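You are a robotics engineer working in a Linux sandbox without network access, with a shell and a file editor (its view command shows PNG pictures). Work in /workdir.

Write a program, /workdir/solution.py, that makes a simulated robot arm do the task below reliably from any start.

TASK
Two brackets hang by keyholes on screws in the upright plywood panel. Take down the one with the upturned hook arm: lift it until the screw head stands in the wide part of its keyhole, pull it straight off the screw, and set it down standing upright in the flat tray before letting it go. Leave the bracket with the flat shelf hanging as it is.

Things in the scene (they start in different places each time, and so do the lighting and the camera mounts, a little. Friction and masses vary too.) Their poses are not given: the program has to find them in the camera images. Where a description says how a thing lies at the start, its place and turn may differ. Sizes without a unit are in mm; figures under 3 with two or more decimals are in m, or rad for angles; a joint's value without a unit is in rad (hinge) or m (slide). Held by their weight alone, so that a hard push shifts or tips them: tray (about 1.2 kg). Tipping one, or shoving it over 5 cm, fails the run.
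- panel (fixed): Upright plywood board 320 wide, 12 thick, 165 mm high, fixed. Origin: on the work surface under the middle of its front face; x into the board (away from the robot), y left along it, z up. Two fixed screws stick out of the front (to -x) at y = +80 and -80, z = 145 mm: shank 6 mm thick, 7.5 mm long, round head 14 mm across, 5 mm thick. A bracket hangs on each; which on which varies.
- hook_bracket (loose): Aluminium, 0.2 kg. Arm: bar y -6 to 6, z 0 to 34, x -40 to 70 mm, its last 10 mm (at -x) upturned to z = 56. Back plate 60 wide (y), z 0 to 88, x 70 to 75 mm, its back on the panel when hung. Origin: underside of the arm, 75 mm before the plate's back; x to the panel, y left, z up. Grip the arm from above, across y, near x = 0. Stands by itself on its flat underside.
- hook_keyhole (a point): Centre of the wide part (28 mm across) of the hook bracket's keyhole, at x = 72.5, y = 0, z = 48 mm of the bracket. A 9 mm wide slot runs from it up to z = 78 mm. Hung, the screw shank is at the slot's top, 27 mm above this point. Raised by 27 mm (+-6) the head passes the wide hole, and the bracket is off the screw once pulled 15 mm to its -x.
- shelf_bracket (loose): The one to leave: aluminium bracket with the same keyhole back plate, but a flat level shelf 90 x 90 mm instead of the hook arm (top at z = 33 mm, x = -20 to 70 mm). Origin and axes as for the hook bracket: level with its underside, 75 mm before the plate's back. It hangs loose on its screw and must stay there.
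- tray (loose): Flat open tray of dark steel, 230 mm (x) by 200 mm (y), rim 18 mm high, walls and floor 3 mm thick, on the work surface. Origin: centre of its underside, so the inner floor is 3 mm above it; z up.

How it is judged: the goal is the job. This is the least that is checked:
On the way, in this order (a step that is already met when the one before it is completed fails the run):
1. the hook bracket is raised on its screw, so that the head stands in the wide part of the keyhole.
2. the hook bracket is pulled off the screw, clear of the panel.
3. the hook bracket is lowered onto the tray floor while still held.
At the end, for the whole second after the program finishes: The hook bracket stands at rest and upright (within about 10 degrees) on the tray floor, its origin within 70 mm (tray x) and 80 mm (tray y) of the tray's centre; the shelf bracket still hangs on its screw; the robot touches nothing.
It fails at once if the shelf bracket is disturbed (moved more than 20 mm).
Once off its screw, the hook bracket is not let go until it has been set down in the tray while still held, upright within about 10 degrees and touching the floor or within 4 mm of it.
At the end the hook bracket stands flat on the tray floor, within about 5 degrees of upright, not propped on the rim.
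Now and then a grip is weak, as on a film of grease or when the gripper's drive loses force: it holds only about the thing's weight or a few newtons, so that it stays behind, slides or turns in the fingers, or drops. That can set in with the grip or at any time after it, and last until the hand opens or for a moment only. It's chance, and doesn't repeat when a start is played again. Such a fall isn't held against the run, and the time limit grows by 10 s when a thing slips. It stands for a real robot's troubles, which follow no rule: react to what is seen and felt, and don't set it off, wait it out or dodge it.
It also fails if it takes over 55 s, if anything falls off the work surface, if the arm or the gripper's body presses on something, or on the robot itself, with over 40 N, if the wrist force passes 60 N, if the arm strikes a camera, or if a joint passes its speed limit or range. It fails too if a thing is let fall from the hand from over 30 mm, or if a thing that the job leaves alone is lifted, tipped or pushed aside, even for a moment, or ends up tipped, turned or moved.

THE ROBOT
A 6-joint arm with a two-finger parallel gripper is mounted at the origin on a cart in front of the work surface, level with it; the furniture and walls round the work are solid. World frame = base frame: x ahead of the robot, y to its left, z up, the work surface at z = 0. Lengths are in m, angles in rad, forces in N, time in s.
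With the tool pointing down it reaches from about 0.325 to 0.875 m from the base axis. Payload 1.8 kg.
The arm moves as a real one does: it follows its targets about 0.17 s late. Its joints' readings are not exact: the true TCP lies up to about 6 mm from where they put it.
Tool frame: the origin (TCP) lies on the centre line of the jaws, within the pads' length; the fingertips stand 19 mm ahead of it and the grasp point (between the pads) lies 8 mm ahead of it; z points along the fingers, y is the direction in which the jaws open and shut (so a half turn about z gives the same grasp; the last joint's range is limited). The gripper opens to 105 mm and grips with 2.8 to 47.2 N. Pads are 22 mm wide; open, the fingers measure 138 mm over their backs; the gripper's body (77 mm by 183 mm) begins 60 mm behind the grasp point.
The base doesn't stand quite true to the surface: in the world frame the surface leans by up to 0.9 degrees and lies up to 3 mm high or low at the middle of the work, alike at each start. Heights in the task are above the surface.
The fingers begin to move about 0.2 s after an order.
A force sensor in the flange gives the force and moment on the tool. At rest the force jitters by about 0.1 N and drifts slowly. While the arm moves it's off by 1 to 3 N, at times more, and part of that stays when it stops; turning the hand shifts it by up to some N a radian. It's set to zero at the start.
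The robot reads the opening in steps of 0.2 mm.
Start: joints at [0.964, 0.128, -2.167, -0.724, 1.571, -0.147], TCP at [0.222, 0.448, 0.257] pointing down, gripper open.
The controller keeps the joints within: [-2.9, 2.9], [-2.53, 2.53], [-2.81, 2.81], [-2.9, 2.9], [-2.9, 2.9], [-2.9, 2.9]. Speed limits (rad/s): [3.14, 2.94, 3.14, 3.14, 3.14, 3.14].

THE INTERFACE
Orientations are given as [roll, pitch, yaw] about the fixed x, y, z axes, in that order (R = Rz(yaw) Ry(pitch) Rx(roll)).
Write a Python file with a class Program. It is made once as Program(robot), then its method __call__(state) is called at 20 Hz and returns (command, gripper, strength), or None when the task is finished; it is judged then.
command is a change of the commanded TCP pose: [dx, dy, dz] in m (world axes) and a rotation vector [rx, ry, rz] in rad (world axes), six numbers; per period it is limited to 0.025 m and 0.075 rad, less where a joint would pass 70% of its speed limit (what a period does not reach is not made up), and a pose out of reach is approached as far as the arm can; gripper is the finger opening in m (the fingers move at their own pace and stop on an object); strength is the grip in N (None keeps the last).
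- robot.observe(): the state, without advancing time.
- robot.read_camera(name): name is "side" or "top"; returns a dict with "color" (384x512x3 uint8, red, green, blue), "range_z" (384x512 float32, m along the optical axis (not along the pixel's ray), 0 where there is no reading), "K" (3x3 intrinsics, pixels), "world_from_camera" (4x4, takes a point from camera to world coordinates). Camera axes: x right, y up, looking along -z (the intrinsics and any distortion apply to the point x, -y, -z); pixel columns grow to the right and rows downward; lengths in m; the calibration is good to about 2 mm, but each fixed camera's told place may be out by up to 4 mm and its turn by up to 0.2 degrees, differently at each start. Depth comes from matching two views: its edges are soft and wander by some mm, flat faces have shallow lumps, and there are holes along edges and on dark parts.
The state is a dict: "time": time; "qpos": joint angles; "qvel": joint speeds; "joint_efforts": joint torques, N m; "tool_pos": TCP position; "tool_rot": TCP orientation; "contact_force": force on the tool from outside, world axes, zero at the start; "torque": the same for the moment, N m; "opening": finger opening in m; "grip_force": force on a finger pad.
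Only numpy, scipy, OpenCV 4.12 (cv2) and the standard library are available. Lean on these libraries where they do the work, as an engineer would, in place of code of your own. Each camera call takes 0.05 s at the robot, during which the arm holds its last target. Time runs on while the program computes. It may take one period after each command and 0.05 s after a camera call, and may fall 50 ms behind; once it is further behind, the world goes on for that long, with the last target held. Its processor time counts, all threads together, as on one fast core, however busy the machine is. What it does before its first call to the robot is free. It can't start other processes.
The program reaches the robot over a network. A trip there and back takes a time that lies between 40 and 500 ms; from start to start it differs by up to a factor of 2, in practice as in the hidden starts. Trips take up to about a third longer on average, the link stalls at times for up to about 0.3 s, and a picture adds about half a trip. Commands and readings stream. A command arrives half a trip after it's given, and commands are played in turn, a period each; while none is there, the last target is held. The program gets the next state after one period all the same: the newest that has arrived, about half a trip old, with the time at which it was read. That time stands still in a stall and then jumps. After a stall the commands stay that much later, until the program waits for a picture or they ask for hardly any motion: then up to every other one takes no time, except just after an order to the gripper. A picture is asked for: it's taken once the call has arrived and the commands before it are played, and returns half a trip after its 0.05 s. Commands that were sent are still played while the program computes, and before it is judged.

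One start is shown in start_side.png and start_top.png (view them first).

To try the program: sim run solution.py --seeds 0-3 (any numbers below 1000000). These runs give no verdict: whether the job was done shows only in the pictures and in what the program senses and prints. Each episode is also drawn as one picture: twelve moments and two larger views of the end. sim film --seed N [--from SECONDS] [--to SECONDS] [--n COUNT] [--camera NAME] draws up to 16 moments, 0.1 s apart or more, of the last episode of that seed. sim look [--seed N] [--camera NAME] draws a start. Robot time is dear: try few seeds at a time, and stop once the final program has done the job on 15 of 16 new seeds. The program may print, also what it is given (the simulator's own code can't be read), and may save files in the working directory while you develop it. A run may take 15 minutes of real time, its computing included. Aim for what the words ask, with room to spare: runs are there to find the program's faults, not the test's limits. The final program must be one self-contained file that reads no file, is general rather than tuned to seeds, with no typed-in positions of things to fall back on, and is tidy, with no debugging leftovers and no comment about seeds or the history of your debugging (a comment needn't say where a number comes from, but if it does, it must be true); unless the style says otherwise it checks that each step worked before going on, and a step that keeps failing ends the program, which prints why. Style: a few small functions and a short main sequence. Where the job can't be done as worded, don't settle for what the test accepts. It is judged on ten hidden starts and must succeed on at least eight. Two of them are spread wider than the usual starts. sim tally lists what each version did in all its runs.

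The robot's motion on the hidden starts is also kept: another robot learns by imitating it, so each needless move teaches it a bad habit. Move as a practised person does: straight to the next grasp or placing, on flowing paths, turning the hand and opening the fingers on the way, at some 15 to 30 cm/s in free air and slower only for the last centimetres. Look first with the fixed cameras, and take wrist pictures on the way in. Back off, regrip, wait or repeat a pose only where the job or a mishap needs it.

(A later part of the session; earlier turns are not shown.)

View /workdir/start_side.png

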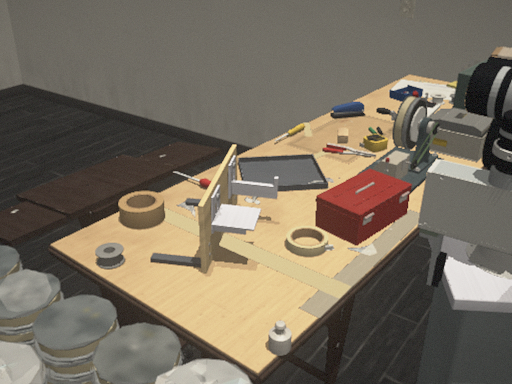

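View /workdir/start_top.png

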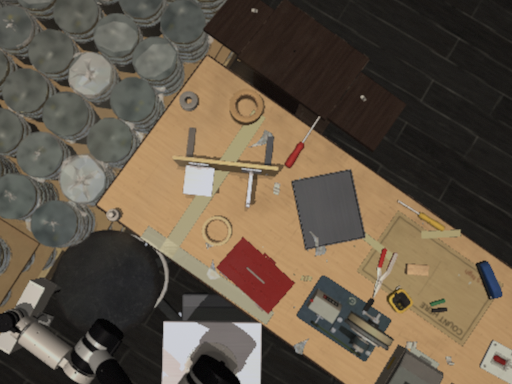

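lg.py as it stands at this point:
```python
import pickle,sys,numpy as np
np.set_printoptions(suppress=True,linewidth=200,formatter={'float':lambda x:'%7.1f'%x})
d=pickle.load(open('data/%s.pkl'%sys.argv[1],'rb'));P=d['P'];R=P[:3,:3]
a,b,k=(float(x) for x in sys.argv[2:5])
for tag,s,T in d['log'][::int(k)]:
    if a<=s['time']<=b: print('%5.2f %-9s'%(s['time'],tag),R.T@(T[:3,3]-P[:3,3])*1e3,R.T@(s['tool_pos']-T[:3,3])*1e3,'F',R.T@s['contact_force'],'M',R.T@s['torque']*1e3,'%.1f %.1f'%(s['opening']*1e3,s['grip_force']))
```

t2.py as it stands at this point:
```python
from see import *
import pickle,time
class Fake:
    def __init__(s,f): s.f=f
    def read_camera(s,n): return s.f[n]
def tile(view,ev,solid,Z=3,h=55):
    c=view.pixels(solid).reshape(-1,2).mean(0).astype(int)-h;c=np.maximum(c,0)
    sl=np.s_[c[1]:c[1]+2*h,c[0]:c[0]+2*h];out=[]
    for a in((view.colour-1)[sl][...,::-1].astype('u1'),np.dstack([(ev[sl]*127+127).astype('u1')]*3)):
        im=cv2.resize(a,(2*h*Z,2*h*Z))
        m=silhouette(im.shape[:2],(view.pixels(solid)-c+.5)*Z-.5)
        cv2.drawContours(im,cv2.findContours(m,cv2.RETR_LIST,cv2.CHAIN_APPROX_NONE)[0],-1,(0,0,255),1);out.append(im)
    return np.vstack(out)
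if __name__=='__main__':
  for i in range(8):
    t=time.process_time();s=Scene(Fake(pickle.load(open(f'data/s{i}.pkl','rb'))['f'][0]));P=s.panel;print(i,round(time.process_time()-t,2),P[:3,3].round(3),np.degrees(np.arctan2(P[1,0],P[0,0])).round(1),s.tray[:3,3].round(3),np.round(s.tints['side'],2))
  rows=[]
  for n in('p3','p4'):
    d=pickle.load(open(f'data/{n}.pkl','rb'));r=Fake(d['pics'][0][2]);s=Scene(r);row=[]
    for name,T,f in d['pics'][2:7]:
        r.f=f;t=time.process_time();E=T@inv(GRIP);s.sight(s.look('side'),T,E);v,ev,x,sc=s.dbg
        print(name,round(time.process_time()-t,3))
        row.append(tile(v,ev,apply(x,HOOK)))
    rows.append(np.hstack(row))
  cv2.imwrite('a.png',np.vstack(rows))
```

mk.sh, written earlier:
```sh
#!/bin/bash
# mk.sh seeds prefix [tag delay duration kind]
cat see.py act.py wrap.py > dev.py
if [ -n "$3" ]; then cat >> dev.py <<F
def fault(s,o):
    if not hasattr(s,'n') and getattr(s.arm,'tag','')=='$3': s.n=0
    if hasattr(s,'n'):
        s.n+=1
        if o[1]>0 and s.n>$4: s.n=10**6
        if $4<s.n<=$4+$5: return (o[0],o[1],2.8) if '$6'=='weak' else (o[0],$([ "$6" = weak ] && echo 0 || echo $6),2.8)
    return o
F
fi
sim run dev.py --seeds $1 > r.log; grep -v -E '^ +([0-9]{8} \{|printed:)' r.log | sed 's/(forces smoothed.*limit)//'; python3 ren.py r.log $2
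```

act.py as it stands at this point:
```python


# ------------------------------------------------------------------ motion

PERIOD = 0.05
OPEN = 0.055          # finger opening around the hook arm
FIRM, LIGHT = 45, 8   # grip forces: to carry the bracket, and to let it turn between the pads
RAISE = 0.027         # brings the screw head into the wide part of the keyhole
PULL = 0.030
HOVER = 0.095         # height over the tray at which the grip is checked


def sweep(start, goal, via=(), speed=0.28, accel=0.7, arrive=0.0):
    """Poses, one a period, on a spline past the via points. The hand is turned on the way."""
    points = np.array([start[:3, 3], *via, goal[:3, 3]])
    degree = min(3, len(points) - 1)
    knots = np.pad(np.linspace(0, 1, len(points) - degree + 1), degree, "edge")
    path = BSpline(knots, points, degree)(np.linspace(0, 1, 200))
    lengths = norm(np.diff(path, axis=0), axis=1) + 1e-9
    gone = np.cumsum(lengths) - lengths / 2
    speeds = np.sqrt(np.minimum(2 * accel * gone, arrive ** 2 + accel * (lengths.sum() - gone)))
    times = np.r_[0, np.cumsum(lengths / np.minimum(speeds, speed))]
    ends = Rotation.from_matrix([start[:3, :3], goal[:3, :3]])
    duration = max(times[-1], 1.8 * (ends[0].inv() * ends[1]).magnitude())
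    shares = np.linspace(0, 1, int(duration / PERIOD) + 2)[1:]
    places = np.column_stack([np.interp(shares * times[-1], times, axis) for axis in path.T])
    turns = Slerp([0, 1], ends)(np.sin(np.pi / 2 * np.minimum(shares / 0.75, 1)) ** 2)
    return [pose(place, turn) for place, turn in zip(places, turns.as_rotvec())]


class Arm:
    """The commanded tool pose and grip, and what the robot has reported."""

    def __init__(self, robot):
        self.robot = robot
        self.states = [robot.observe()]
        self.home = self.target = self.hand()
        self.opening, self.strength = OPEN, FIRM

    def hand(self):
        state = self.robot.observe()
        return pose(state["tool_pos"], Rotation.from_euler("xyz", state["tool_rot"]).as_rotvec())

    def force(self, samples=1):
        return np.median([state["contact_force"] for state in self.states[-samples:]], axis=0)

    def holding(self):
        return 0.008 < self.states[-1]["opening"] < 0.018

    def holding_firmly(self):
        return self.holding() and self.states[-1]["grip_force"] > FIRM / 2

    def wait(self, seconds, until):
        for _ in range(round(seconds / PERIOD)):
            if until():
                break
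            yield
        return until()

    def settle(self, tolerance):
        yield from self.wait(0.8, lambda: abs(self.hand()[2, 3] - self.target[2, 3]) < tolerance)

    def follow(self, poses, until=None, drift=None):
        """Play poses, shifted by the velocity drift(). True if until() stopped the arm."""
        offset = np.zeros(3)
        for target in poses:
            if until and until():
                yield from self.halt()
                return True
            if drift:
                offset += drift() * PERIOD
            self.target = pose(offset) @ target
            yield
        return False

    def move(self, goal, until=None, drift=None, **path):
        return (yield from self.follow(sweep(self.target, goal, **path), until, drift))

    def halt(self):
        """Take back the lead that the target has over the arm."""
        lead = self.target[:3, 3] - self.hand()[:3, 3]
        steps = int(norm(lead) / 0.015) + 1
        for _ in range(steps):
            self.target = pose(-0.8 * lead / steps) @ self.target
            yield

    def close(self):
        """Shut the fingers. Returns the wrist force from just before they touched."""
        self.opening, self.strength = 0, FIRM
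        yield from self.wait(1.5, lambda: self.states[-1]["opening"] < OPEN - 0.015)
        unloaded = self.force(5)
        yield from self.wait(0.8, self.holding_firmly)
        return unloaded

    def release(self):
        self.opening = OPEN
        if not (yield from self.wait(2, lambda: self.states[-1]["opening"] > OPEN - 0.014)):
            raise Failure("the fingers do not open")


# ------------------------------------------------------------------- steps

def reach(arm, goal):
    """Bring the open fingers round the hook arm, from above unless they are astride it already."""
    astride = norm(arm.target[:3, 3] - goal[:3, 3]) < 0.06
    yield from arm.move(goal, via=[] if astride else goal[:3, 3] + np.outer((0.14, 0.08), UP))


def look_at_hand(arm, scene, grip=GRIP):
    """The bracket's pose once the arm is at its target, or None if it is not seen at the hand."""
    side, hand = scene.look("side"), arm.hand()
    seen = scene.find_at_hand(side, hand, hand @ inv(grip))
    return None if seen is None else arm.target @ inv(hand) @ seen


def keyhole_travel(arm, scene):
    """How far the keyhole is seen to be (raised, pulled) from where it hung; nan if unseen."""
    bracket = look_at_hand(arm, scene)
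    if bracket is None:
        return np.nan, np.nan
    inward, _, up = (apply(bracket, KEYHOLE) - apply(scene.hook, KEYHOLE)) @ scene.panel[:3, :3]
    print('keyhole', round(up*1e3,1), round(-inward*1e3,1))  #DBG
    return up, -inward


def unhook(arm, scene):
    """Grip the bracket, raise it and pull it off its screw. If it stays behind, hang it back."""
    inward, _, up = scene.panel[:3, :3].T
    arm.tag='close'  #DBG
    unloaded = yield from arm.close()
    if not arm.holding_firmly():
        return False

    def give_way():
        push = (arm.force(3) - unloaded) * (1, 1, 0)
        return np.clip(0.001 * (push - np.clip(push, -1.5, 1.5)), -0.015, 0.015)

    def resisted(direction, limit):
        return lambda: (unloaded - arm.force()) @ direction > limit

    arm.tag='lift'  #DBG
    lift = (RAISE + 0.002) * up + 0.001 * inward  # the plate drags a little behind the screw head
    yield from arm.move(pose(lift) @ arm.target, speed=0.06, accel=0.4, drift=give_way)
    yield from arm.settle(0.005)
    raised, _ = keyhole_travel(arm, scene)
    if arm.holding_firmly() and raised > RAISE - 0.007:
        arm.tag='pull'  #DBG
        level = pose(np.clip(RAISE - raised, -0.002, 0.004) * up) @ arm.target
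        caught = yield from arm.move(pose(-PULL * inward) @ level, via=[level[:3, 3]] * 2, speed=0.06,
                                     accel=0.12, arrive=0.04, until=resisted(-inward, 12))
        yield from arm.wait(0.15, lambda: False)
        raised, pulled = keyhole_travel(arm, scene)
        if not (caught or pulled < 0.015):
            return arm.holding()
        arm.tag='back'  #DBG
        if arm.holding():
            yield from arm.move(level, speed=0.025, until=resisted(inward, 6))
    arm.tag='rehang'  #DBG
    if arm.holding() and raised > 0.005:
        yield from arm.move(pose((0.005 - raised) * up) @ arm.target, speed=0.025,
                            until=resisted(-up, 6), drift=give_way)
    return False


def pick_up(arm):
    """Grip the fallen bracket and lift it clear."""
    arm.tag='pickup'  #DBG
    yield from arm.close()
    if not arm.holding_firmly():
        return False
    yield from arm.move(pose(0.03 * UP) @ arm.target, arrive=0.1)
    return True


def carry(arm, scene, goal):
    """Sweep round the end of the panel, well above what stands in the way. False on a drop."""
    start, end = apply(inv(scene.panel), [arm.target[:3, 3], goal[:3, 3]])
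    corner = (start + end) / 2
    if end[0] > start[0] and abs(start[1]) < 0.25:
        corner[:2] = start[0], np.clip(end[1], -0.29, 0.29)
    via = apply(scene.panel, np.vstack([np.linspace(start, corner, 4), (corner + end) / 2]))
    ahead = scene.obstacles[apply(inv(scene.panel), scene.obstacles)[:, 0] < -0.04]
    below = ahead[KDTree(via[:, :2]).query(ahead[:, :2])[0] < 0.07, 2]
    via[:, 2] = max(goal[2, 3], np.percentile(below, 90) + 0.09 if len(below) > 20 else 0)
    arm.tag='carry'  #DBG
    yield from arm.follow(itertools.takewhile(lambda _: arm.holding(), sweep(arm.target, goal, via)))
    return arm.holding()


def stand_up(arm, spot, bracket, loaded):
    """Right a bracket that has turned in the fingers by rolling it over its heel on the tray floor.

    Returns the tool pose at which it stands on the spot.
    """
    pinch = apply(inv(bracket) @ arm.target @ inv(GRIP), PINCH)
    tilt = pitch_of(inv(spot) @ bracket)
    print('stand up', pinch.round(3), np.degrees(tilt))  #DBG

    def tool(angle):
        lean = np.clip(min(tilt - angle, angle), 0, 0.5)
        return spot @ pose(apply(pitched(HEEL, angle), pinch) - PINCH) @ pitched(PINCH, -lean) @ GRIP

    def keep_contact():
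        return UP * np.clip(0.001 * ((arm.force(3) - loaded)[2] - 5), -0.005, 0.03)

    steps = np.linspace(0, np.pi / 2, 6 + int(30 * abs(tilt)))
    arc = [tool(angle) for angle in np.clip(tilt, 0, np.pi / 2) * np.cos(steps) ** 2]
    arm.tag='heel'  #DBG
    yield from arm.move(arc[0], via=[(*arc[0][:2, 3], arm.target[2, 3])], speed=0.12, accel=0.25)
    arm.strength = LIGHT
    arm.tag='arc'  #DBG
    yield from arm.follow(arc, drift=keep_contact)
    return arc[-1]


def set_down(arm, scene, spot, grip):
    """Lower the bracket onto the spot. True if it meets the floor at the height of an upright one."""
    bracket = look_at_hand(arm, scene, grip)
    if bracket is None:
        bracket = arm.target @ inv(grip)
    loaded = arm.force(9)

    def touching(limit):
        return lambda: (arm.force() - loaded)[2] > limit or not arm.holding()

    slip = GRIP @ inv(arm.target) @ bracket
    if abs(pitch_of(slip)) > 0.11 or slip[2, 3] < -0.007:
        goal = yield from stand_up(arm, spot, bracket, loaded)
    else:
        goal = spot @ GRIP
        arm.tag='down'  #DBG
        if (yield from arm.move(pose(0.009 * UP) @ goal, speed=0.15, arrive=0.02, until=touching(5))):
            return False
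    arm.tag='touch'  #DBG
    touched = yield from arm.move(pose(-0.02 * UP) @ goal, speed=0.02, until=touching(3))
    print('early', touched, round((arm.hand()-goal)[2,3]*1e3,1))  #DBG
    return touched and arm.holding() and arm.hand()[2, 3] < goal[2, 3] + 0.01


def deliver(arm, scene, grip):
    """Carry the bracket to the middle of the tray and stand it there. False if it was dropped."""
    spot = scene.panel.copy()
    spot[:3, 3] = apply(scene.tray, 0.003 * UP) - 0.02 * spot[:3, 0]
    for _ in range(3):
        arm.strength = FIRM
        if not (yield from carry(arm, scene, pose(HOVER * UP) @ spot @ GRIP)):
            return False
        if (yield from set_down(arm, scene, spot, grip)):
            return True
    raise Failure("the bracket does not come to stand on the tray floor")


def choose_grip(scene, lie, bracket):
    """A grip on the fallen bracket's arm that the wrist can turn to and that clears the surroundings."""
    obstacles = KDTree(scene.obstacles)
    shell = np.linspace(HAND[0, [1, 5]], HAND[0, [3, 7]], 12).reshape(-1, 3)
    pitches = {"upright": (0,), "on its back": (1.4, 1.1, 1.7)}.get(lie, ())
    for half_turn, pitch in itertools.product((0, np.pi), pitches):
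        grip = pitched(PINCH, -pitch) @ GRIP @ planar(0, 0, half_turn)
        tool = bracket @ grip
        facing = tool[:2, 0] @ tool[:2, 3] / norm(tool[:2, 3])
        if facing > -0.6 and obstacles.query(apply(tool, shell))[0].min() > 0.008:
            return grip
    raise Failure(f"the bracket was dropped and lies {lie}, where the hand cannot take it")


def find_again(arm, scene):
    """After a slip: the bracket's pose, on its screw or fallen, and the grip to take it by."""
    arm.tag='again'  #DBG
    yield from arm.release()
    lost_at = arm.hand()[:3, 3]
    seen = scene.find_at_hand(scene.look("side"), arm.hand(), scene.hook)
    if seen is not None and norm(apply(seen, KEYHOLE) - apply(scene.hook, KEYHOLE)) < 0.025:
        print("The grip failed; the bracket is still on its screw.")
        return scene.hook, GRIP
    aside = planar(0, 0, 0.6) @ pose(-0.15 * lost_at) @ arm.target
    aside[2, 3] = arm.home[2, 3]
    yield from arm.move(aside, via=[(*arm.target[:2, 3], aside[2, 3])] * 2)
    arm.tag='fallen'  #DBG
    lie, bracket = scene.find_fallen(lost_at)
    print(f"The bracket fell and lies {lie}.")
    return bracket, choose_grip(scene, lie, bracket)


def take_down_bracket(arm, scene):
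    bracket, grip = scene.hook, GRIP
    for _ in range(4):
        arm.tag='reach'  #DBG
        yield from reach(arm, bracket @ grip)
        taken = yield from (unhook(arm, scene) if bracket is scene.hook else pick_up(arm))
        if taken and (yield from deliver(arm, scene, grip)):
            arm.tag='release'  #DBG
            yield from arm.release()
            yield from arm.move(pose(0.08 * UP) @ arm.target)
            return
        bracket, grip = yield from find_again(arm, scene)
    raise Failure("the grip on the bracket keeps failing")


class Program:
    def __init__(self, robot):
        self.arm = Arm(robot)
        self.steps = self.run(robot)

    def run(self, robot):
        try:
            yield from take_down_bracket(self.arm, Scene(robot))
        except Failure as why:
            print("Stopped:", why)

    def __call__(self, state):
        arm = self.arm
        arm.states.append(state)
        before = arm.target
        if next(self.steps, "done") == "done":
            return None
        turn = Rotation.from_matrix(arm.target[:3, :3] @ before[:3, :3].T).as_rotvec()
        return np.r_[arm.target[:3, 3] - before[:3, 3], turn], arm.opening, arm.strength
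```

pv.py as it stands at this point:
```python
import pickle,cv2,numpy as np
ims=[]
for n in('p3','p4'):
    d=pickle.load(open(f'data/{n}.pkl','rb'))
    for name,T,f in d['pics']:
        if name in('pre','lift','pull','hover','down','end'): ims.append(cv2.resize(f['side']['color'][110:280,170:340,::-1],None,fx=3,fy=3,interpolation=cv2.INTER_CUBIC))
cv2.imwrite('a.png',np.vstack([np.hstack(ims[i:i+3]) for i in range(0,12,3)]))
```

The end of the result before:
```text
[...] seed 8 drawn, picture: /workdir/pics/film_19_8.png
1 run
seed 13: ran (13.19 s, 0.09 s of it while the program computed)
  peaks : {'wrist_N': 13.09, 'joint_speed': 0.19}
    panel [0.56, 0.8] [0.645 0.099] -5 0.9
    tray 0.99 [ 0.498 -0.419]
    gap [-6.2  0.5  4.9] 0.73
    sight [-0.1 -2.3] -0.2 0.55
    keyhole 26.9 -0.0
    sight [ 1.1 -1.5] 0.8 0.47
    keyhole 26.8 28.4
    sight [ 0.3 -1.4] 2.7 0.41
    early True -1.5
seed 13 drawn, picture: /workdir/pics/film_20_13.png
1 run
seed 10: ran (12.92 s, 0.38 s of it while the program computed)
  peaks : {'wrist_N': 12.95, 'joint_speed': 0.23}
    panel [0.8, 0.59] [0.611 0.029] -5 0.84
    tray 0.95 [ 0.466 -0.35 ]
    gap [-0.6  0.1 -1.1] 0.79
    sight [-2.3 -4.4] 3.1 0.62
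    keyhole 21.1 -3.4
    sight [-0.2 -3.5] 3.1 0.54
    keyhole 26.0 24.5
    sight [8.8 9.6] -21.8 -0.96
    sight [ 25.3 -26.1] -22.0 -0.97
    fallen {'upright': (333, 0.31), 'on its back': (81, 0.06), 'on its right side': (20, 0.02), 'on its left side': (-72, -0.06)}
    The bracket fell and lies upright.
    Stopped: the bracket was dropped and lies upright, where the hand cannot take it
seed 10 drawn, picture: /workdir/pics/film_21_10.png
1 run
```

```bash
cd /workdir; ls data; python3 lg.py r8 3.3 6.5 1; python3 lg.py d10 3.5 9 2;  python3 lg.py w13 4.5 12 4
```

View /workdir/pics/film_21_10.png

```text
d10.pkl
p3.pkl
p4.pkl
q10.pkl
q11.pkl
q12.pkl
q5.pkl
q6.pkl
q8.pkl
q9.pkl
r8.pkl
s0.pkl
s1.pkl
s2.pkl
s3.pkl
s4.pkl
s5.pkl
s6.pkl
s7.pkl
w13.pkl
 3.30 close     [  -68.8    80.0    95.9] [    1.7     0.6     3.0] F [   -1.8     5.6    -0.3] M [   -9.3    17.9   -59.9] 53.7 0.0
 3.35 close     [  -68.8    80.0    95.9] [    1.6     0.5     2.8] F [   -1.7     5.3    -0.5] M [   -4.6    13.8   -55.8] 47.2 0.0
 3.40 close     [  -68.8    80.0    95.9] [    1.4     0.5     2.7] F [   -2.0     5.2    -0.0] M [    2.2     7.1   -66.6] 38.8 0.0
 3.46 close     [  -68.8    80.0    95.9] [    1.3     0.5     2.5] F [   -2.0     5.4    -0.3] M [   -2.4    11.2   -60.6] 28.1 0.0
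 3.50 close     [  -68.8    80.0    95.9] [    1.2     0.5     2.4] F [   -2.2     5.0    -0.2] M [  -25.2    27.2   -48.0] 20.3 0.0
 3.56 lift      [  -68.8    80.0    96.5] [    1.0     0.5     1.4] F [   -3.1     4.8     2.5] M [  -81.5   149.9   -87.1] 11.9 44.9
 3.61 lift      [  -68.8    80.0    98.1] [    1.0     0.5    -0.2] F [   -4.1     3.6     4.0] M [ -254.2   388.8   -36.9] 11.9 44.9
 3.65 lift      [  -68.7    80.0   100.7] [    0.9     0.5    -2.8] F [   -4.4     3.6     4.9] M [ -269.2   413.0   -43.1] 11.9 44.9
 3.71 lift      [  -68.7    80.0   103.7] [    0.8     0.5    -5.8] F [   -4.6     3.5     5.8] M [ -287.9   457.7   -22.7] 11.9 44.9
 3.75 lift      [  -68.6    79.9   106.6] [    0.8     0.5    -8.8] F [   -4.8     3.4     6.0] M [ -308.5   524.3   -33.6] 11.9 44.9
 3.81 lift      [  -68.6    79.9   109.6] [    0.8     0.6   -11.7] F [   -4.7     3.3     6.1] M [ -300.5   537.4   -32.6] 11.9 44.9
 3.86 lift      [  -68.5    79.9   112.5] [    0.7     0.6   -14.7] F [   -4.9     3.2     6.6] M [ -308.7   518.7   -40.8] 11.9 44.9
 3.91 lift      [  -68.5    79.8   115.5] [    0.7     0.6   -17.6] F [   -5.0     3.3     6.2] M [ -307.6   526.2   -43.2] 11.9 44.9
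 3.96 lift      [  -68.5    79.8   118.2] [    0.7     0.7   -20.3] F [   -3.2     4.3     2.9] M [ -200.6   246.0   -55.1] 11.9 44.9
 4.01 lift      [  -68.4    79.8   120.5] [    0.2     0.7   -22.2] F [    4.8     5.0     0.4] M [  -45.3  -941.5   -80.0] 11.9 44.9
 4.06 lift      [  -68.1    79.8   122.3] [   -1.0     0.8   -22.9] F [    7.7     6.6    -4.9] M [  111.6 -1066.2    13.4] 11.9 45.0
 4.11 lift      [  -67.6    79.7   123.7] [   -1.9     0.9   -21.9] F [    9.1     5.6    -5.1] M [    0.5 -1314.8   -30.2] 11.9 45.0
 4.16 lift      [  -67.1    79.7   124.5] [   -2.4     0.9   -19.5] F [   11.3     5.5    -5.0] M [  -24.5 -1570.4   -51.4] 11.9 45.0
 4.21 lift      [  -66.6    79.6   124.9] [   -3.2     1.0   -16.9] F [    9.8     5.4    -4.9] M [   -8.5 -1484.6   -47.1] 11.9 45.0
 4.26 lift      [  -66.6    79.6   124.9] [   -3.5     1.1   -14.0] F [   11.0     5.5    -5.0] M [  -30.4 -1590.0   -66.4] 11.9 45.0
 4.31 lift      [  -66.6    79.6   124.9] [   -3.8     1.1   -11.4] F [   11.6     5.3    -4.4] M [  -18.1 -1648.2   -43.5] 11.9 45.0
 4.36 lift      [  -66.6    79.6   124.9] [   -4.2     1.1    -9.3] F [   10.8     5.3    -5.6] M [    0.0 -1598.2   -62.9] 11.9 45.0
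 4.41 lift      [  -66.6    79.6   124.9] [   -4.1     1.0    -7.3] F [    6.2     6.0    -3.2] M [   68.6  -995.7   -44.7] 11.9 45.0
 4.46 lift      [  -66.6    79.6   124.9] [   -4.3     0.7    -6.2] F [    3.0     5.5    -2.9] M [   24.4  -576.8   -75.1] 11.9 45.0
 4.51 lift      [  -66.6    79.6   124.9] [   -4.5     0.6    -5.4] F [    0.7     5.2    -2.6] M [    0.4  -279.1   -59.0] 11.9 45.0
 4.55 lift      [  -66.6    79.6   124.9] [   -4.6     0.5    -5.2] F [   -2.2     6.1    -2.0] M [   56.9    45.1   -21.1] 11.9 45.0
 4.61 pull      [  -66.6    79.6   125.1] [   -4.2     0.5    -4.8] F [   -2.2     5.3    -2.3] M [  -26.4    69.7   -56.2] 11.9 45.0
 4.82 pull      [  -66.6    79.6   125.6] [   -1.2     0.4    -1.8] F [   -2.6     5.9    -2.4] M [  -39.1   146.9   -19.4] 11.9 45.0
 4.87 pull      [  -66.7    79.6   126.3] [   -1.0     0.4    -2.3] F [   -3.9     5.6    -2.8] M [  -42.5   335.8   -28.5] 11.9 45.0
 4.91 pull      [  -67.2    79.6   127.3] [   -0.5     0.4    -3.1] F [   -3.7     5.3    -2.9] M [  -56.8   359.5   -19.1] 11.9 41.4
 4.97 pull      [  -68.3    79.6   127.9] [    0.9     0.4    -3.4] F [   -4.0     5.7    -2.9] M [  -26.5   367.4    -9.7] 11.9 39.8
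 5.02 pull      [  -69.9    79.6   128.3] [    2.7     0.4    -3.4] F [   -4.0     5.4    -3.0] M [  -19.9   373.3    -5.2] 11.9 39.7
 5.07 pull      [  -71.9    79.6   128.5] [    4.8     0.4    -3.2] F [   -4.0     5.5    -3.0] M [  -21.8   374.3   -16.1] 11.9 39.7
 5.12 pull      [  -74.1    79.6   128.7] [    7.0     0.4    -2.7] F [   -3.8     5.7    -3.2] M [  -28.4   330.6   -15.7] 11.9 39.7
 5.17 pull      [  -76.6    79.6   128.8] [    9.6     0.4    -1.7] F [   -4.2     5.3    -3.5] M [  -35.1   413.7   -12.1] 11.9 39.7
 5.22 pull      [  -79.4    79.6   128.8] [   12.7     0.5    -0.2] F [   -4.0     5.4    -3.3] M [  -51.5   460.6     3.6] 11.9 39.7
 5.27 pull      [  -82.3    79.6   128.8] [   16.1     0.5     1.5] F [   -4.8     5.6    -3.3] M [  -35.9   516.2    19.5] 11.9 39.7
 5.32 pull      [  -85.0    79.6   128.9] [   18.5     0.5     2.8] F [   -1.2     5.4    -1.8] M [  -13.1   -34.2   -51.8] 11.9 39.7
 5.37 pull      [  -87.6    79.6   128.9] [   18.7     0.5     2.7] F [   -1.9     5.2    -2.2] M [  -23.6   -23.2   -63.8] 11.9 39.7
 5.42 pull      [  -90.1    79.6   128.9] [   17.5     0.6     1.7] F [   -2.2     5.0    -3.0] M [   11.0    95.9   -53.4] 11.9 45.0
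 5.47 pull      [  -92.4    79.6   128.9] [   16.6     0.6     1.3] F [   -1.5     5.6    -2.8] M [    6.9    77.9   -69.6] 11.9 45.0
 5.52 pull      [  -94.6    79.6   128.9] [   15.7     0.6     1.2] F [   -1.6     5.1    -2.6] M [  -13.3    61.8   -52.8] 11.9 45.0
 5.56 pull      [  -96.6    79.6   128.9] [   15.3     0.7     1.1] F [   -1.9     5.5    -2.3] M [  -25.1    49.9   -59.4] 11.9 45.0
 5.62 pull      [  -96.6    79.6   128.9] [   12.0     0.7     1.1] F [   -2.0     5.3    -2.4] M [  -22.7    72.3   -58.6] 11.9 45.0
 5.67 pull      [  -96.6    79.6   128.9] [    9.3     0.7     1.1] F [   -2.4     4.9    -2.8] M [   -0.1    60.9   -58.5] 11.9 45.0
 5.72 pull      [  -96.6    79.6   128.9] [    6.8     0.8     1.0] F [   -1.9     5.4    -2.6] M [   -1.5    62.8   -62.8] 11.9 45.0
 5.77 carry     [  -96.6    79.6   131.5] [    4.5     0.8    -1.6] F [   -2.1     5.3    -2.7] M [   -9.6    81.7   -76.0] 11.9 45.0
 5.98 carry     [  -96.7    79.6   135.0] [    0.9     0.1    -5.0] F [   -1.6     5.2    -2.1] M [  -17.8    63.4   -70.8] 11.9 45.0
 6.03 carry     [  -96.7    79.3   140.4] [    0.7     0.4   -10.5] F [   -1.7     5.3    -2.4] M [  -22.1    57.2   -48.9] 11.9 45.0
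 6.08 carry     [  -96.8    78.7   147.6] [    0.7     1.0   -17.7] F [   -2.0     5.5    -2.4] M [   -9.8    91.6   -61.7] 11.9 45.0
 6.13 carry     [  -97.0    77.2   156.4] [    1.1     2.5   -25.9] F [   -1.6     5.1    -2.8] M [   -9.2    66.9   -51.2] 11.9 45.0
 6.17 carry     [  -97.2    74.0   166.6] [    1.7     5.6   -34.6] F [   -1.0     5.5    -2.2] M [  -14.3     2.9   -59.3] 11.9 45.0
 6.23 carry     [  -97.6    68.0   177.5] [    0.9    11.7   -43.3] F [   -1.5     6.0    -2.8] M [  -13.4    24.3   -56.3] 11.9 45.0
 6.28 carry     [  -98.3    57.9   186.8] [   -0.3    21.8   -49.8] F [   -2.3     6.1    -3.4] M [   45.3    58.8   -53.2] 11.9 45.0
 6.33 carry     [  -99.0    45.1   192.1] [   -1.4    34.1   -50.6] F [   -1.4     6.8    -3.5] M [    9.2   112.5   -65.8] 11.9 45.0
 6.38 carry     [  -99.8    31.3   194.3] [   -1.5    46.5   -45.9] F [   -1.9     6.4    -3.2] M [   37.0    74.8   -55.9] 11.9 45.0
 6.43 carry     [ -100.6    17.4   194.8] [   -0.6    57.6   -37.5] F [   -2.1     6.3    -2.7] M [   68.0    47.6   -54.3] 11.9 45.0
 6.48 carry     [ -101.4     3.4   195.0] [    0.4    66.6   -27.6] F [   -1.8     6.0    -2.0] M [   80.3    60.0   -59.3] 11.9 45.0
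 3.52 close     [  -68.8    80.0    95.9] [    1.9     0.8     3.0] F [    1.4     2.0     0.6] M [  -68.6    57.3    -6.2] 18.7 0.0
 3.61 lift      [  -68.7    80.0    98.1] [    1.7     0.7     0.5] F [    3.9     1.4     1.1] M [ -165.5  -424.5   -44.7] 11.9 44.7
 3.72 lift      [  -68.4    80.0   103.7] [    1.4     0.7    -5.1] F [    5.9     1.0     2.9] M [ -184.9  -730.4   -25.4] 11.9 44.7
 3.82 lift      [  -67.9    80.0   109.6] [    0.9     0.7   -11.0] F [    6.8     1.0     3.6] M [ -175.2  -898.4   -41.7] 11.9 44.7
 3.92 lift      [  -67.4    80.1   115.5] [    0.3     0.6   -16.9] F [    7.2     0.9     4.3] M [ -173.8  -958.0   -21.1] 11.9 44.7
 4.02 lift      [  -66.6    80.1   120.5] [   -1.5     0.3   -20.8] F [   11.3     0.0    -1.1] M [ -279.1 -1246.9   -59.6] 11.9 44.9
 4.12 lift      [  -65.7    80.2   123.7] [   -3.7    -0.5   -20.5] F [   12.9     1.8    -4.7] M [  -85.1 -1255.0    53.2] 11.9 45.0
 4.22 lift      [  -64.7    80.3   124.9] [   -5.4    -0.8   -16.6] F [   13.5     2.6    -4.0] M [  -19.2 -1499.1    77.8] 11.9 45.0
 4.31 lift      [  -64.7    80.3   124.9] [   -5.7    -0.9   -12.3] F [   12.2     2.3    -3.9] M [  -33.9 -1393.1    49.1] 11.9 45.0
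 4.42 lift      [  -64.7    80.3   124.9] [   -5.4    -0.8    -8.7] F [    7.2     1.4    -2.9] M [  -26.8  -686.7    35.5] 11.9 45.0
 4.52 lift      [  -64.7    80.3   124.9] [   -5.3    -0.8    -7.4] F [    3.6     1.5    -2.4] M [  -35.2  -258.1    17.7] 11.9 45.0
 4.62 lift      [  -64.7    80.3   124.9] [   -4.4    -0.6    -6.0] F [    1.6     1.6    -2.6] M [  -45.5    73.4   -13.8] 11.9 45.0
 4.80 pull      [  -64.8    80.3   125.6] [   -2.7    -0.2    -3.5] F [   -5.5     1.4    -3.6] M [ -103.7  1056.6    93.8] 11.9 45.0
 4.80 pull      [  -65.3    80.3   127.3] [   -2.2    -0.2    -5.2] F [   -5.5     1.4    -3.6] M [ -103.7  1056.6    93.8] 11.9 45.0
 5.08 pull      [  -68.1    80.3   128.3] [    0.7    -0.2    -5.8] F [   -6.2     1.8    -4.0] M [  -85.4  1179.8   107.0] 11.9 45.0
 5.17 pull      [  -72.2    80.3   128.7] [    4.8    -0.2    -6.1] F [   -6.1     1.5    -4.1] M [  -78.4  1168.9   111.7] 11.9 45.0
 5.28 pull      [  -77.5    80.3   128.8] [   10.1    -0.2    -6.2] F [   -5.1     1.8    -3.6] M [  -53.9   978.0   109.2] 11.9 45.0
 5.38 pull      [  -83.1    80.3   128.9] [   15.7    -0.2    -5.0] F [   -3.3     1.4    -4.0] M [  -80.4   807.7    87.4] 11.9 45.0
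 5.47 pull      [  -88.2    80.3   128.9] [   21.1    -0.1    -2.6] F [   -6.8     1.4    -4.3] M [ -115.5  1389.1   133.8] 11.9 45.0
 5.54 pull      [  -92.7    80.3   128.9] [   25.8     0.1    -0.6] F [   -6.7     1.7    -4.0] M [  -67.9  1341.3   127.8] 11.9 45.0
 5.68 pull      [  -94.7    80.3   128.9] [   23.4    -0.7     1.0] F [    1.9     1.6    -2.1] M [  -48.3    66.7   -10.3] 11.9 45.0
 5.78 pull      [  -94.7    80.3   128.9] [   17.5    -1.7     1.1] F [    1.9     2.0    -2.2] M [  -52.3   103.5     2.8] 11.9 45.0
 6.17 carry     [  -94.8    80.2   134.9] [    1.2    -0.1    -4.8] F [    1.8     1.7    -2.1] M [  -54.4   100.3    11.4] 11.9 45.0
 6.28 carry     [  -94.9    79.1   147.3] [    0.8     1.4   -17.4] F [    2.0     1.8    -2.2] M [  -52.3    80.1    -0.2] 11.9 45.0
 6.38 carry     [  -95.4    73.7   165.8] [    1.7     7.1   -33.5] F [    2.5     2.1    -2.9] M [  -43.5    49.1   -10.6] 11.9 45.0
 6.47 carry     [  -96.5    56.2   184.3] [    0.3    24.3   -47.1] F [    1.7     1.3    -2.9] M [  -52.6    90.3     6.8] 11.9 45.0
 6.57 carry     [  -98.1    29.5   191.3] [   -1.6    50.5   -44.3] F [    0.8     1.9    -3.9] M [  -23.2   131.8    -2.9] 11.9 45.0
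 6.67 carry     [  -99.6     1.8   192.2] [   -1.2    73.0   -27.7] F [    1.8     2.4    -2.6] M [   94.3    82.0    11.5] 11.9 45.0
 6.78 carry     [ -101.2   -26.0   192.6] [    2.5    82.2    -7.9] F [    1.0     2.3    -1.6] M [    3.2   119.7   -10.7] 11.9 45.0
 6.88 carry     [ -102.8   -53.7   193.0] [    6.7    85.2     2.8] F [    2.3     2.4    -0.4] M [   -5.3    51.0    -7.7] 11.9 45.0
 6.94 carry     [ -104.3   -81.5   193.3] [    7.2    94.8     3.6] F [    1.6     2.0    -1.0] M [  -19.4    94.7   -15.1] 11.9 45.0
 7.08 carry     [ -105.9  -109.2   193.7] [    6.5    85.9     3.0] F [    2.3     1.1    -2.8] M [ -160.3    84.6     2.9] 11.9 45.0
 7.17 carry     [ -107.5  -137.0   194.1] [    7.0    92.5     2.8] F [    1.5     2.5    -2.9] M [    3.9    70.6    -8.9] 11.9 45.0
 7.28 carry     [ -109.0  -164.7   194.4] [    7.4    97.4     2.5] F [    1.7     1.3    -2.3] M [  -14.5    81.9   -16.1] 11.9 45.0
 7.38 carry     [ -110.6  -192.5   194.5] [    7.9    98.9     2.8] F [    1.4     2.1    -2.2] M [  -65.4    83.8     4.5] 12.1 2.8
 7.47 carry     [ -112.2  -220.2   192.5] [    7.0    99.3     4.3] F [    1.7     2.5    -2.5] M [  -65.7    64.7    -0.4] 12.1 2.8
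 7.58 carry     [ -113.7  -247.5   187.7] [    4.5    99.8     8.0] F [    0.4     2.2    -1.0] M [  -40.9    57.2   -12.5] 12.7 0.0
 7.67 carry     [ -115.1  -274.3   180.4] [    4.9    99.1    17.8] F [    2.7     1.6     0.5] M [  -50.8    33.1    -6.5] 13.9 0.0
 7.78 carry     [ -116.5  -300.1   171.1] [    5.8    97.4    27.8] F [    2.3     1.9     0.9] M [  -61.2    31.4    -6.7] 14.1 0.0
 7.88 carry     [ -117.7  -322.8   161.5] [    5.2    93.2    33.0] F [    1.4     1.5     0.8] M [  -62.5    33.0     6.8] 14.1 0.0
 7.97 carry     [ -118.7  -342.0   152.4] [    4.0    86.3    34.3] F [    1.1     0.6    -0.0] M [  -53.4    28.8     0.2] 12.7 0.0
 8.07 again     [ -118.7  -342.0   152.4] [    3.0    60.3    26.0] F [    1.9     2.0     0.2] M [  -78.0    21.2    -6.0] 2.2 0.0
 8.18 again     [ -118.7  -342.0   152.4] [    1.9    36.8    16.4] F [    1.1     2.3     0.2] M [  -59.5    24.0     7.2] 0.4 0.0
 8.28 again     [ -118.7  -342.0   152.4] [    0.6    18.3     7.2] F [    1.1     1.1    -0.3] M [ -114.2    17.4     9.8] 0.4 0.0
 8.38 again     [ -118.7  -342.0   152.4] [    0.0     8.9     2.4] F [    1.6     2.0    -0.4] M [  -99.7    37.1    -3.6] 1.8 0.0
 8.47 again     [ -118.7  -342.0   152.4] [    0.4     4.8     2.1] F [    1.5     1.9     0.2] M [  -68.1    27.2   -34.8] 16.7 0.0
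 8.57 again     [ -118.7  -342.0   152.4] [    0.7     2.8     2.6] F [    1.4     2.0     0.1] M [  -67.2     9.2   -21.0] 35.2 0.0
 8.96 again     [ -118.8  -341.9   157.4] [    0.3     0.6    -4.0] F [    1.3     1.9     0.3] M [  -64.8    15.6    -1.0] 55.1 0.0
 4.82 pull      [  -70.0   -80.1   124.9] [    1.5     0.2     0.5] F [    2.1     2.5    -1.8] M [  -25.9    76.8   -74.7] 12.1 2.8
 5.01 pull      [  -75.4   -80.1   125.0] [    7.1     0.1     0.7] F [    1.8     2.8    -2.1] M [   -7.3   120.1   -81.1] 12.1 2.8
 5.21 pull      [  -85.0   -80.1   125.0] [   15.6     0.1     2.5] F [    2.6     3.3    -1.1] M [  -12.0    16.2   -92.9] 12.1 2.8
 5.40 pull      [  -94.7   -80.1   125.0] [   16.0     0.0     1.1] F [    2.3     2.5    -1.5] M [  -11.9    45.9   -82.0] 12.1 2.8
 5.61 pull      [  -98.7   -80.1   125.0] [    9.2    -0.0     1.1] F [    2.1     3.1    -1.4] M [  -21.9    66.7   -74.7] 12.1 2.8
 5.98 carry     [  -98.9   -88.2   123.1] [    0.7     8.1     2.8] F [    2.2     3.5    -1.7] M [   -1.0    66.4   -88.9] 12.1 2.8
 6.18 carry     [  -99.6  -123.8   122.4] [    1.3    43.3     3.8] F [    2.7     4.2    -1.6] M [   59.1    43.9   -95.4] 12.1 2.8
 6.39 carry     [ -100.6  -178.8   122.9] [    1.9    75.9     1.9] F [    2.5     4.1    -1.0] M [   49.5    56.1   -83.8] 12.1 2.8
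 6.58 carry     [ -101.7  -234.5   123.4] [    2.3    88.7    -0.5] F [    2.8     2.8    -2.2] M [   11.5    46.2   -87.1] 12.1 2.8
 6.78 carry     [ -102.7  -290.1   123.9] [    0.5    87.4    -1.7] F [    3.7     2.5    -1.9] M [  -14.1    13.6   -93.3] 12.1 2.8
 6.98 carry     [ -103.8  -345.8   124.4] [   -0.5    89.4    -0.3] F [    2.8     0.7    -2.2] M [ -148.5    33.8   -95.4] 12.1 2.8
 7.18 carry     [ -104.9  -401.5   124.9] [    1.3   110.1     2.4] F [    2.4     3.9    -1.3] M [   73.6    18.3   -93.1] 12.1 2.8
 7.38 carry     [ -105.9  -453.5   125.3] [    1.8   110.2     2.4] F [    2.9     2.1    -1.1] M [    8.2    42.9   -98.9] 12.1 2.8
 7.58 carry     [ -106.6  -492.2   125.7] [    1.9    93.8     2.6] F [    2.1     2.1    -1.4] M [  -25.0    32.0   -87.8] 12.1 2.8
 7.79 carry     [ -107.1  -517.0   125.9] [    1.1    65.4     2.6] F [    2.2     3.5    -0.7] M [  -42.8    29.8  -101.9] 12.1 2.8
 7.98 carry     [ -107.3  -528.7   126.0] [    0.3    40.1     2.6] F [    2.5     2.4    -1.7] M [  -24.6    32.3   -85.9] 12.1 2.8
 8.47 down      [ -107.2  -528.8   111.1] [    0.1     1.4    15.7] F [    2.6     3.2    -1.9] M [   -5.0    17.6   -88.5] 12.1 2.8
 8.66 down      [ -107.1  -529.1    81.9] [   -0.2     1.6    39.4] F [    2.6     3.4    -1.1] M [   16.7    52.0   -78.4] 12.1 2.8
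 8.86 down      [ -106.9  -529.4    55.4] [    1.8    -0.3    43.2] F [    2.3     2.8    -1.2] M [   -3.6    33.1   -95.6] 12.1 2.8
 9.06 down      [ -106.9  -529.5    41.4] [    1.9    -0.4    28.7] F [    2.8     3.0    -1.2] M [  -12.2    21.6   -83.0] 12.1 2.8
 9.26 touch     [ -106.8  -529.5    37.2] [    1.0     0.4    11.2] F [    2.6     3.0    -2.1] M [  -10.3    34.1   -74.3] 12.1 2.8
 9.46 touch     [ -106.8  -529.6    33.3] [    0.8     0.5     7.4] F [    2.6     2.9    -1.0] M [   -1.6    30.4   -79.8] 12.1 2.8
 9.66 touch     [ -106.8  -529.6    29.3] [    0.7     0.6     7.8] F [    2.5     2.9    -1.5] M [  -17.3    24.4   -78.3] 12.1 2.8
 9.86 touch     [ -106.8  -529.6    25.4] [   -0.5     0.4     6.8] F [    2.4     2.9     0.3] M [    4.1    -2.4   -88.2] 12.1 2.8
10.05 release   [ -107.2  -529.3    29.2] [   -0.1     0.1    -0.3] F [    3.0     2.5     5.3] M [  -42.5   -99.9   -83.3] 12.1 2.8
10.26 release   [ -107.2  -529.3    29.2] [   -0.0    -0.0    -1.5] F [    0.7     4.7    13.3] M [  446.0   357.5   -85.1] 11.9 45.0
10.47 release   [ -107.2  -529.3    29.2] [   -0.2     0.1    -1.9] F [    2.4     2.9     0.8] M [  -18.9    -7.4   -78.3] 34.0 0.0
10.67 release   [ -107.2  -529.2    37.3] [   -0.8     0.6   -10.1] F [    2.8     2.6    -0.0] M [  -12.2    -8.7   -89.0] 54.5 0.0
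10.86 release   [ -107.4  -529.0    67.7] [   -0.2    -0.1   -36.6] F [    2.8     3.0    -0.5] M [   -5.8   -18.3   -76.7] 55.1 0.0
11.06 release   [ -107.5  -528.7    93.6] [    1.9    -2.0   -41.6] F [    2.4     3.9     0.4] M [  -20.8   -12.7   -91.5] 55.1 0.0
11.26 release   [ -107.6  -528.6   107.1] [    1.0    -1.1   -31.6] F [    3.0     3.7     0.5] M [  -18.7   -11.8   -96.6] 55.1 0.0
```

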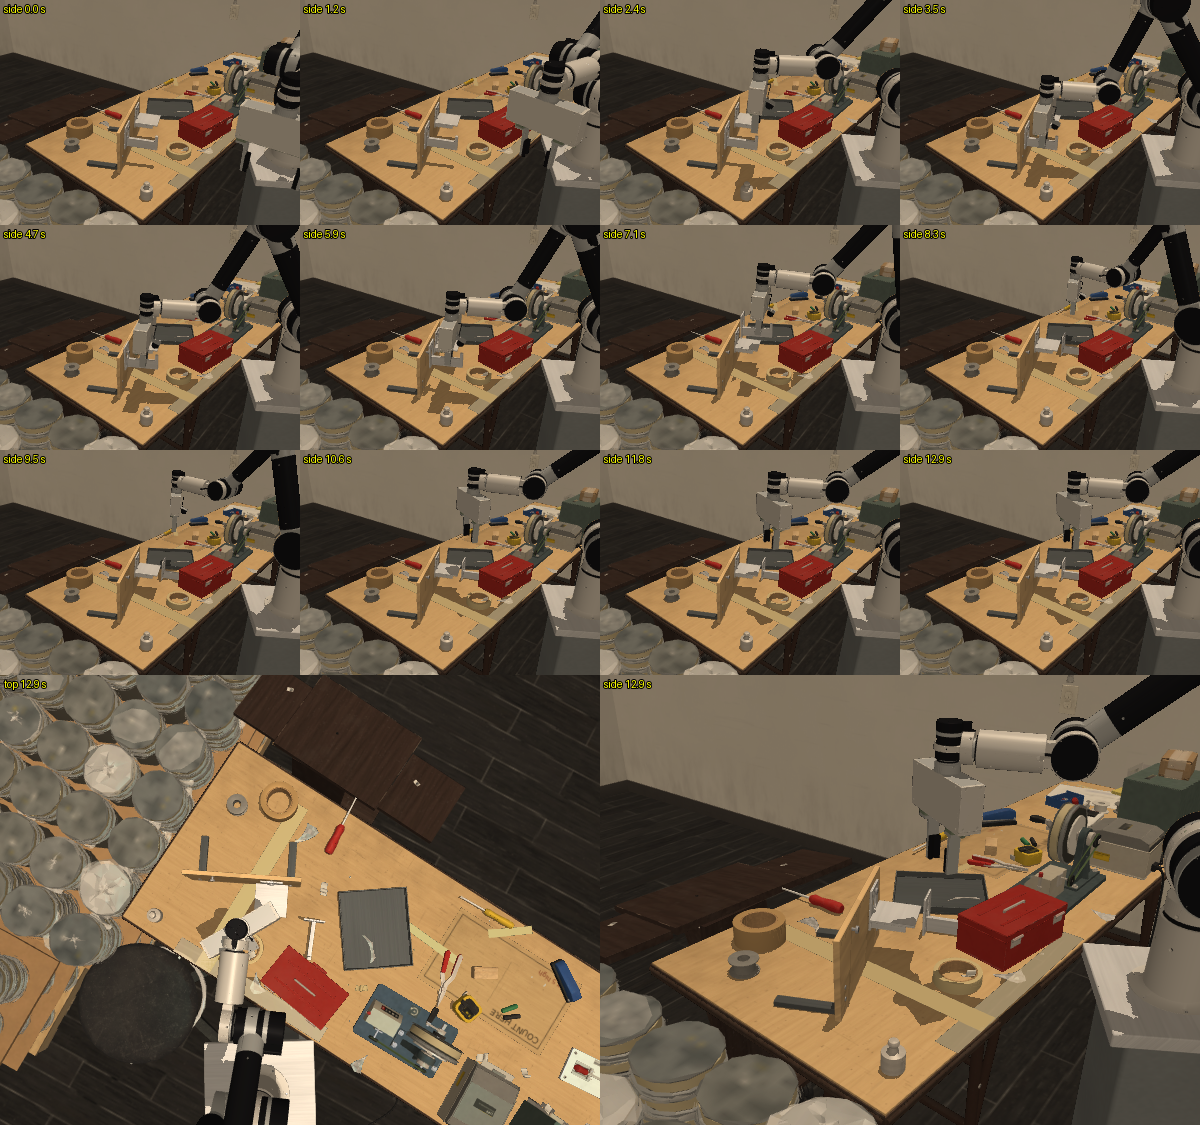

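```bash
cd /workdir; python3 - <<'E'
s=open('act.py').read()
s=s.replace("inward, _, up = scene.panel[:3, :3].T","inward, left, up = scene.panel[:3, :3].T")
s=s.replace('''        push = (arm.force(3) - unloaded) * (1, 1, 0)
        return np.clip(0.001 * (push - np.clip(push, -1.5, 1.5)), -0.015, 0.015)''','''        push = (arm.force(3) - unloaded) @ left
        return left * np.clip(0.001 * (push - np.clip(push, -1.5, 1.5)), -0.015, 0.015)''')
s=s.replace("(RAISE + 0.002) * up","(RAISE + 0.003) * up").replace("arm.settle(0.005)","arm.settle(0.009)").replace("raised > RAISE - 0.007","raised > RAISE - 0.008").replace("-0.002, 0.004) * up","-0.002, 0.003) * up")
a=s.index("def choose_grip");b=s.index("def find_again")
s=s[:a]+'''def choose_grip(scene, lie, bracket):
    """The grip on the fallen bracket's arm that leaves the gripper's body most room."""
    obstacles = KDTree(scene.obstacles)
    rim = np.linspace(HAND[0, [1, 5]], HAND[0, [3, 7]], 12).reshape(-1, 3)
    shell = np.vstack([rim, rim - 0.02 * UP, rim - 0.04 * UP])

    def room(grip):
        tool = bracket @ grip
        if tool[:2, 0] @ tool[:2, 3] < -0.7 * norm(tool[:2, 3]):
            return 0  # too near the end of the last joint's range
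        return min(obstacles.query(apply(tool, shell), k=3)[0][:, -1].min(), 0.02)

    pitches = {"upright": (0, -0.15), "on its back": (1.3, 1.0, 1.6)}.get(lie, ())
    grips = [slipped((along, 0, -pitch)) @ GRIP @ planar(0, 0, half_turn)
             for half_turn, pitch, along in itertools.product((0, np.pi), pitches, (0, 0.015, -0.012))]
    print('room', [round(room(g)*1e3) for g in grips])  #DBG
    if not grips or max(map(room, grips)) < 0.008:
        raise Failure(f"the bracket was dropped and lies {lie}, where the hand cannot take it")
    return max(grips, key=room)


'''+s[b:]
open('act.py','w').write(s)
E
cat > t4.py <<'E'
import sys,pickle
exec(open('see.py').read()+open('act.py').read())
from t2 import Fake,tile
tiles=[]
for n in sys.argv[1:]:
    d=pickle.load(open(f'data/{n}.pkl','rb'));r=Fake({p[0]:p[3] for p in d['pics'][:2]});s=Scene(r)
    r.f={p[0]:p[3] for p in d['pics'][::-1] if p[1]=='fallen'}
    near=[st['tool_pos'] for t,st,T in d['log'] if t=='again'][8]
    lie,B=s.find_fallen(near);print(lie,B.round(3))
    tiles+=[tile(v,e,apply(B,HOOK),Z=3,h=60) for v,e in s.dbg[0]]
    try: choose_grip(s,lie,B)
    except Failure as e: print(e)
cv2.imwrite('a.png',np.hstack(tiles))
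E
python3 t4.py d10; ./mk.sh 14-23 r
```

View /workdir/a.png

```text
panel [0.8, 0.59] [0.611 0.029] -5 0.84
tray 0.95 [ 0.466 -0.35 ]
gap [-0.6  0.1 -1.1] 0.79
fallen {'upright': (333, 0.31), 'on its back': (81, 0.06), 'on its right side': (20, 0.02), 'on its left side': (-72, -0.06)}
upright [[ 0.987  0.161  0.005  0.423]
 [-0.161  0.987 -0.014 -0.154]
 [-0.008  0.013  1.     0.001]
 [ 0.     0.     0.     1.   ]]
room [4, 13, 4, 11, 15, 4, 0, 0, 0, 0, 0, 0]
seed 14: ran (12.64 s, 0.12 s of it while the program computed)
  peaks : {'wrist_N': 15.78, 'joint_speed': 0.19}
    panel [0.58, 0.66] [0.631 0.113] 10 0.9
    tray 0.93 [ 0.586 -0.33 ]
    gap [4.1 0.7 4.5] 0.59
    sight [-2.4 -4.7] 1.2 0.48
    keyhole 23.9 0.6
    sight [ 0.1 -0.5] 1.6 0.45
    keyhole 30.6 28.0
    sight [ 4.1 -2.5] 1.9 0.42
    early True -0.6
seed 15: ran (13.76 s, 0.09 s of it while the program computed)
  peaks : {'wrist_N': 21.47, 'joint_speed': 0.22}
    panel [0.73, 0.54] [0.549 0.041] -10 0.78
    tray 0.91 [ 0.466 -0.41 ]
    gap [-1.8  0.3  2. ] 0.78
    sight [-0.1 -4.9] 2.4 0.6
    keyhole 22.4 -2.3
    sight [ 0.2 -3.5] 2.2 0.54
    keyhole 27.1 27.6
    sight [-5.  -0.2] 2.0 0.4
    sight [-3.8 -0. ] 1.7 0.4
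    early True 3.7
seed 16: ran (13.71 s, 0.15 s of it while the program computed)
  peaks : {'wrist_N': 19.66, 'joint_speed': 0.2}
    panel [0.54, 0.67] [0.671 0.029] 6 0.8
    tray 0.93 [ 0.522 -0.412]
    gap [3.4 0.4 2.9] 0.65
    sight [-2.7 -2.7] -1.1 0.49
    keyhole 28.5 2.2
    sight [-0.9  0.2] -1.3 0.42
    keyhole 30.2 30.6
    sight [-0.2  1.9] -1.0 0.39
    sight [-0.6  2.1] -0.9 0.39
    early True -0.4
seed 17: ran (12.32 s, 0.13 s of it while the program computed)
  peaks : {'wrist_N': 14.62, 'joint_speed': 0.21}
    panel [0.58, 0.72] [0.597 0.026] -7 0.83
    tray 0.92 [ 0.522 -0.311]
    gap [ 0.2 -0.1  8.9] 0.8
    sight [-1.6 -3.3] 1.2 0.63
    keyhole 25.2 -0.1
    sight [ 1.1 -2.9] 0.8 0.65
    keyhole 27.9 27.4
    sight [-3.3 -3.8] 0.3 0.41
    early True 1.8
seed 18: ran (12.42 s, 0.1 s of it while the program computed)
  peaks : {'wrist_N': 11.9, 'joint_speed': 0.25}
    panel [0.56, 0.69] [0.56 0.11] 0 0.91
    tray 0.96 [ 0.626 -0.244]
    gap [-1.4 -0.1  3.3] 0.76
    sight [-1.8 -4. ] 4.7 0.63
    keyhole 20.6 -1.6
    sight [-0.1 -4.7] 4.0 0.53
    keyhole 23.7 27.0
    sight [-6.3  0.8] 4.4 0.42
    early True 6.8
seed 19: ran (12.55 s, 0.17 s of it while the program computed)
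  peaks : {'wrist_N': 11.95, 'joint_speed': 0.21}
    panel [0.58, 0.7] [0.578 0.124] -11 0.88
    tray 0.9 [ 0.49  -0.303]
    gap [ 2.2 -0.5  2.6] 0.72
    sight [ 0.5 -5.4] 2.4 0.6
    keyhole 21.9 -2.9
    sight [ 0.9 -3.5] 2.2 0.62
    keyhole 27.0 26.9
    sight [-1.5 -2.7] 2.8 0.38
    sight [-1.1 -2.5] 2.4 0.38
    early True 4.2
seed 20: ran (12.75 s, 0.39 s of it while the program computed)
  peaks : {'wrist_N': 13.75, 'joint_speed': 0.25}
    panel [0.75, 0.53] [ 0.553 -0.037] 5 0.88
    tray 0.93 [ 0.458 -0.355]
    gap [5.4 0.4 3.6] 0.68
    sight [-2.2  0.6] 3.9 0.4
    sight [-2.1  0.3] 3.7 0.4
    keyhole 26.0 -0.7
    sight [0.1 1.6] 4.0 0.32
    sight [-0.4  2. ] 4.5 0.32
    keyhole 27.9 27.3
    sight [-1.9  5.3] 5.4 0.31
    sight [-2.3  5.2] 5.2 0.31
    early True 4.3
seed 21: ran (13.44 s, 0.26 s of it while the program computed)
  peaks : {'wrist_N': 23.83, 'joint_speed': 0.19}
    panel [0.76, 0.53] [0.598 0.085] -10 0.82
    tray 0.93 [ 0.466 -0.388]
    gap [-9.7  1.6  3.8] 0.76
    sight [ 0.1 -7.5] 0.3 0.63
    keyhole 22.2 -1.5
    sight [ 1.  -5.5] 0.1 0.59
    keyhole 27.5 27.8
    sight [ 0.5 -1.5] 0.1 0.36
    sight [ 1.2 -1.5] 1.3 0.36
    early True 2.6
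seed 22: ran (13.03 s, 0.12 s of it while the program computed)
  peaks : {'wrist_N': 14.7, 'joint_speed': 0.26}
    panel [0.56, 0.63] [0.512 0.108] 2 0.85
    tray 0.92 [ 0.498 -0.319]
    gap [-1.5 -0.1  2.4] 0.73
    sight [-0.5 -3.3] 2.2 0.52
    keyhole 24.3 -1.7
    sight [ 0.7 -2.2] 1.9 0.43
    keyhole 28.4 27.3
    sight [-5.  -1.9] 9.0 0.4
    stand up [ 0.012 -0.     0.023] 8.979998955004232
    early True 0.3
seed 23: ran (12.54 s, 0.12 s of it while the program computed)
  peaks : {'wrist_N': 23.12, 'joint_speed': 0.21}
    panel [0.56, 0.65] [ 0.604 -0.014] -9 0.91
    tray 0.93 [ 0.498 -0.382]
    gap [-1.1  0.2  0.8] 0.83
    sight [-1.1 -1.5] 1.3 0.64
    keyhole 26.9 -0.6
    sight [0.9 0.3] 0.6 0.57
    keyhole 29.8 27.8
    sight [-1.  -1.6] -0.8 0.41
    early True -0.1
seed 14 drawn, picture: /workdir/pics/film_31_14.png
seed 15 drawn, picture: /workdir/pics/film_31_15.png
seed 16 drawn, picture: /workdir/pics/film_31_16.png
seed 17 drawn, picture: /workdir/pics/film_31_17.png
seed 18 drawn, picture: /workdir/pics/film_31_18.png
seed 19 drawn, picture: /workdir/pics/film_31_19.png
seed 20 drawn, picture: /workdir/pics/film_31_20.png
seed 21 drawn, picture: /workdir/pics/film_31_21.png
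seed 22 drawn, picture: /workdir/pics/film_31_22.png
seed 23 drawn, picture: /workdir/pics/film_31_23.png
10 run
```

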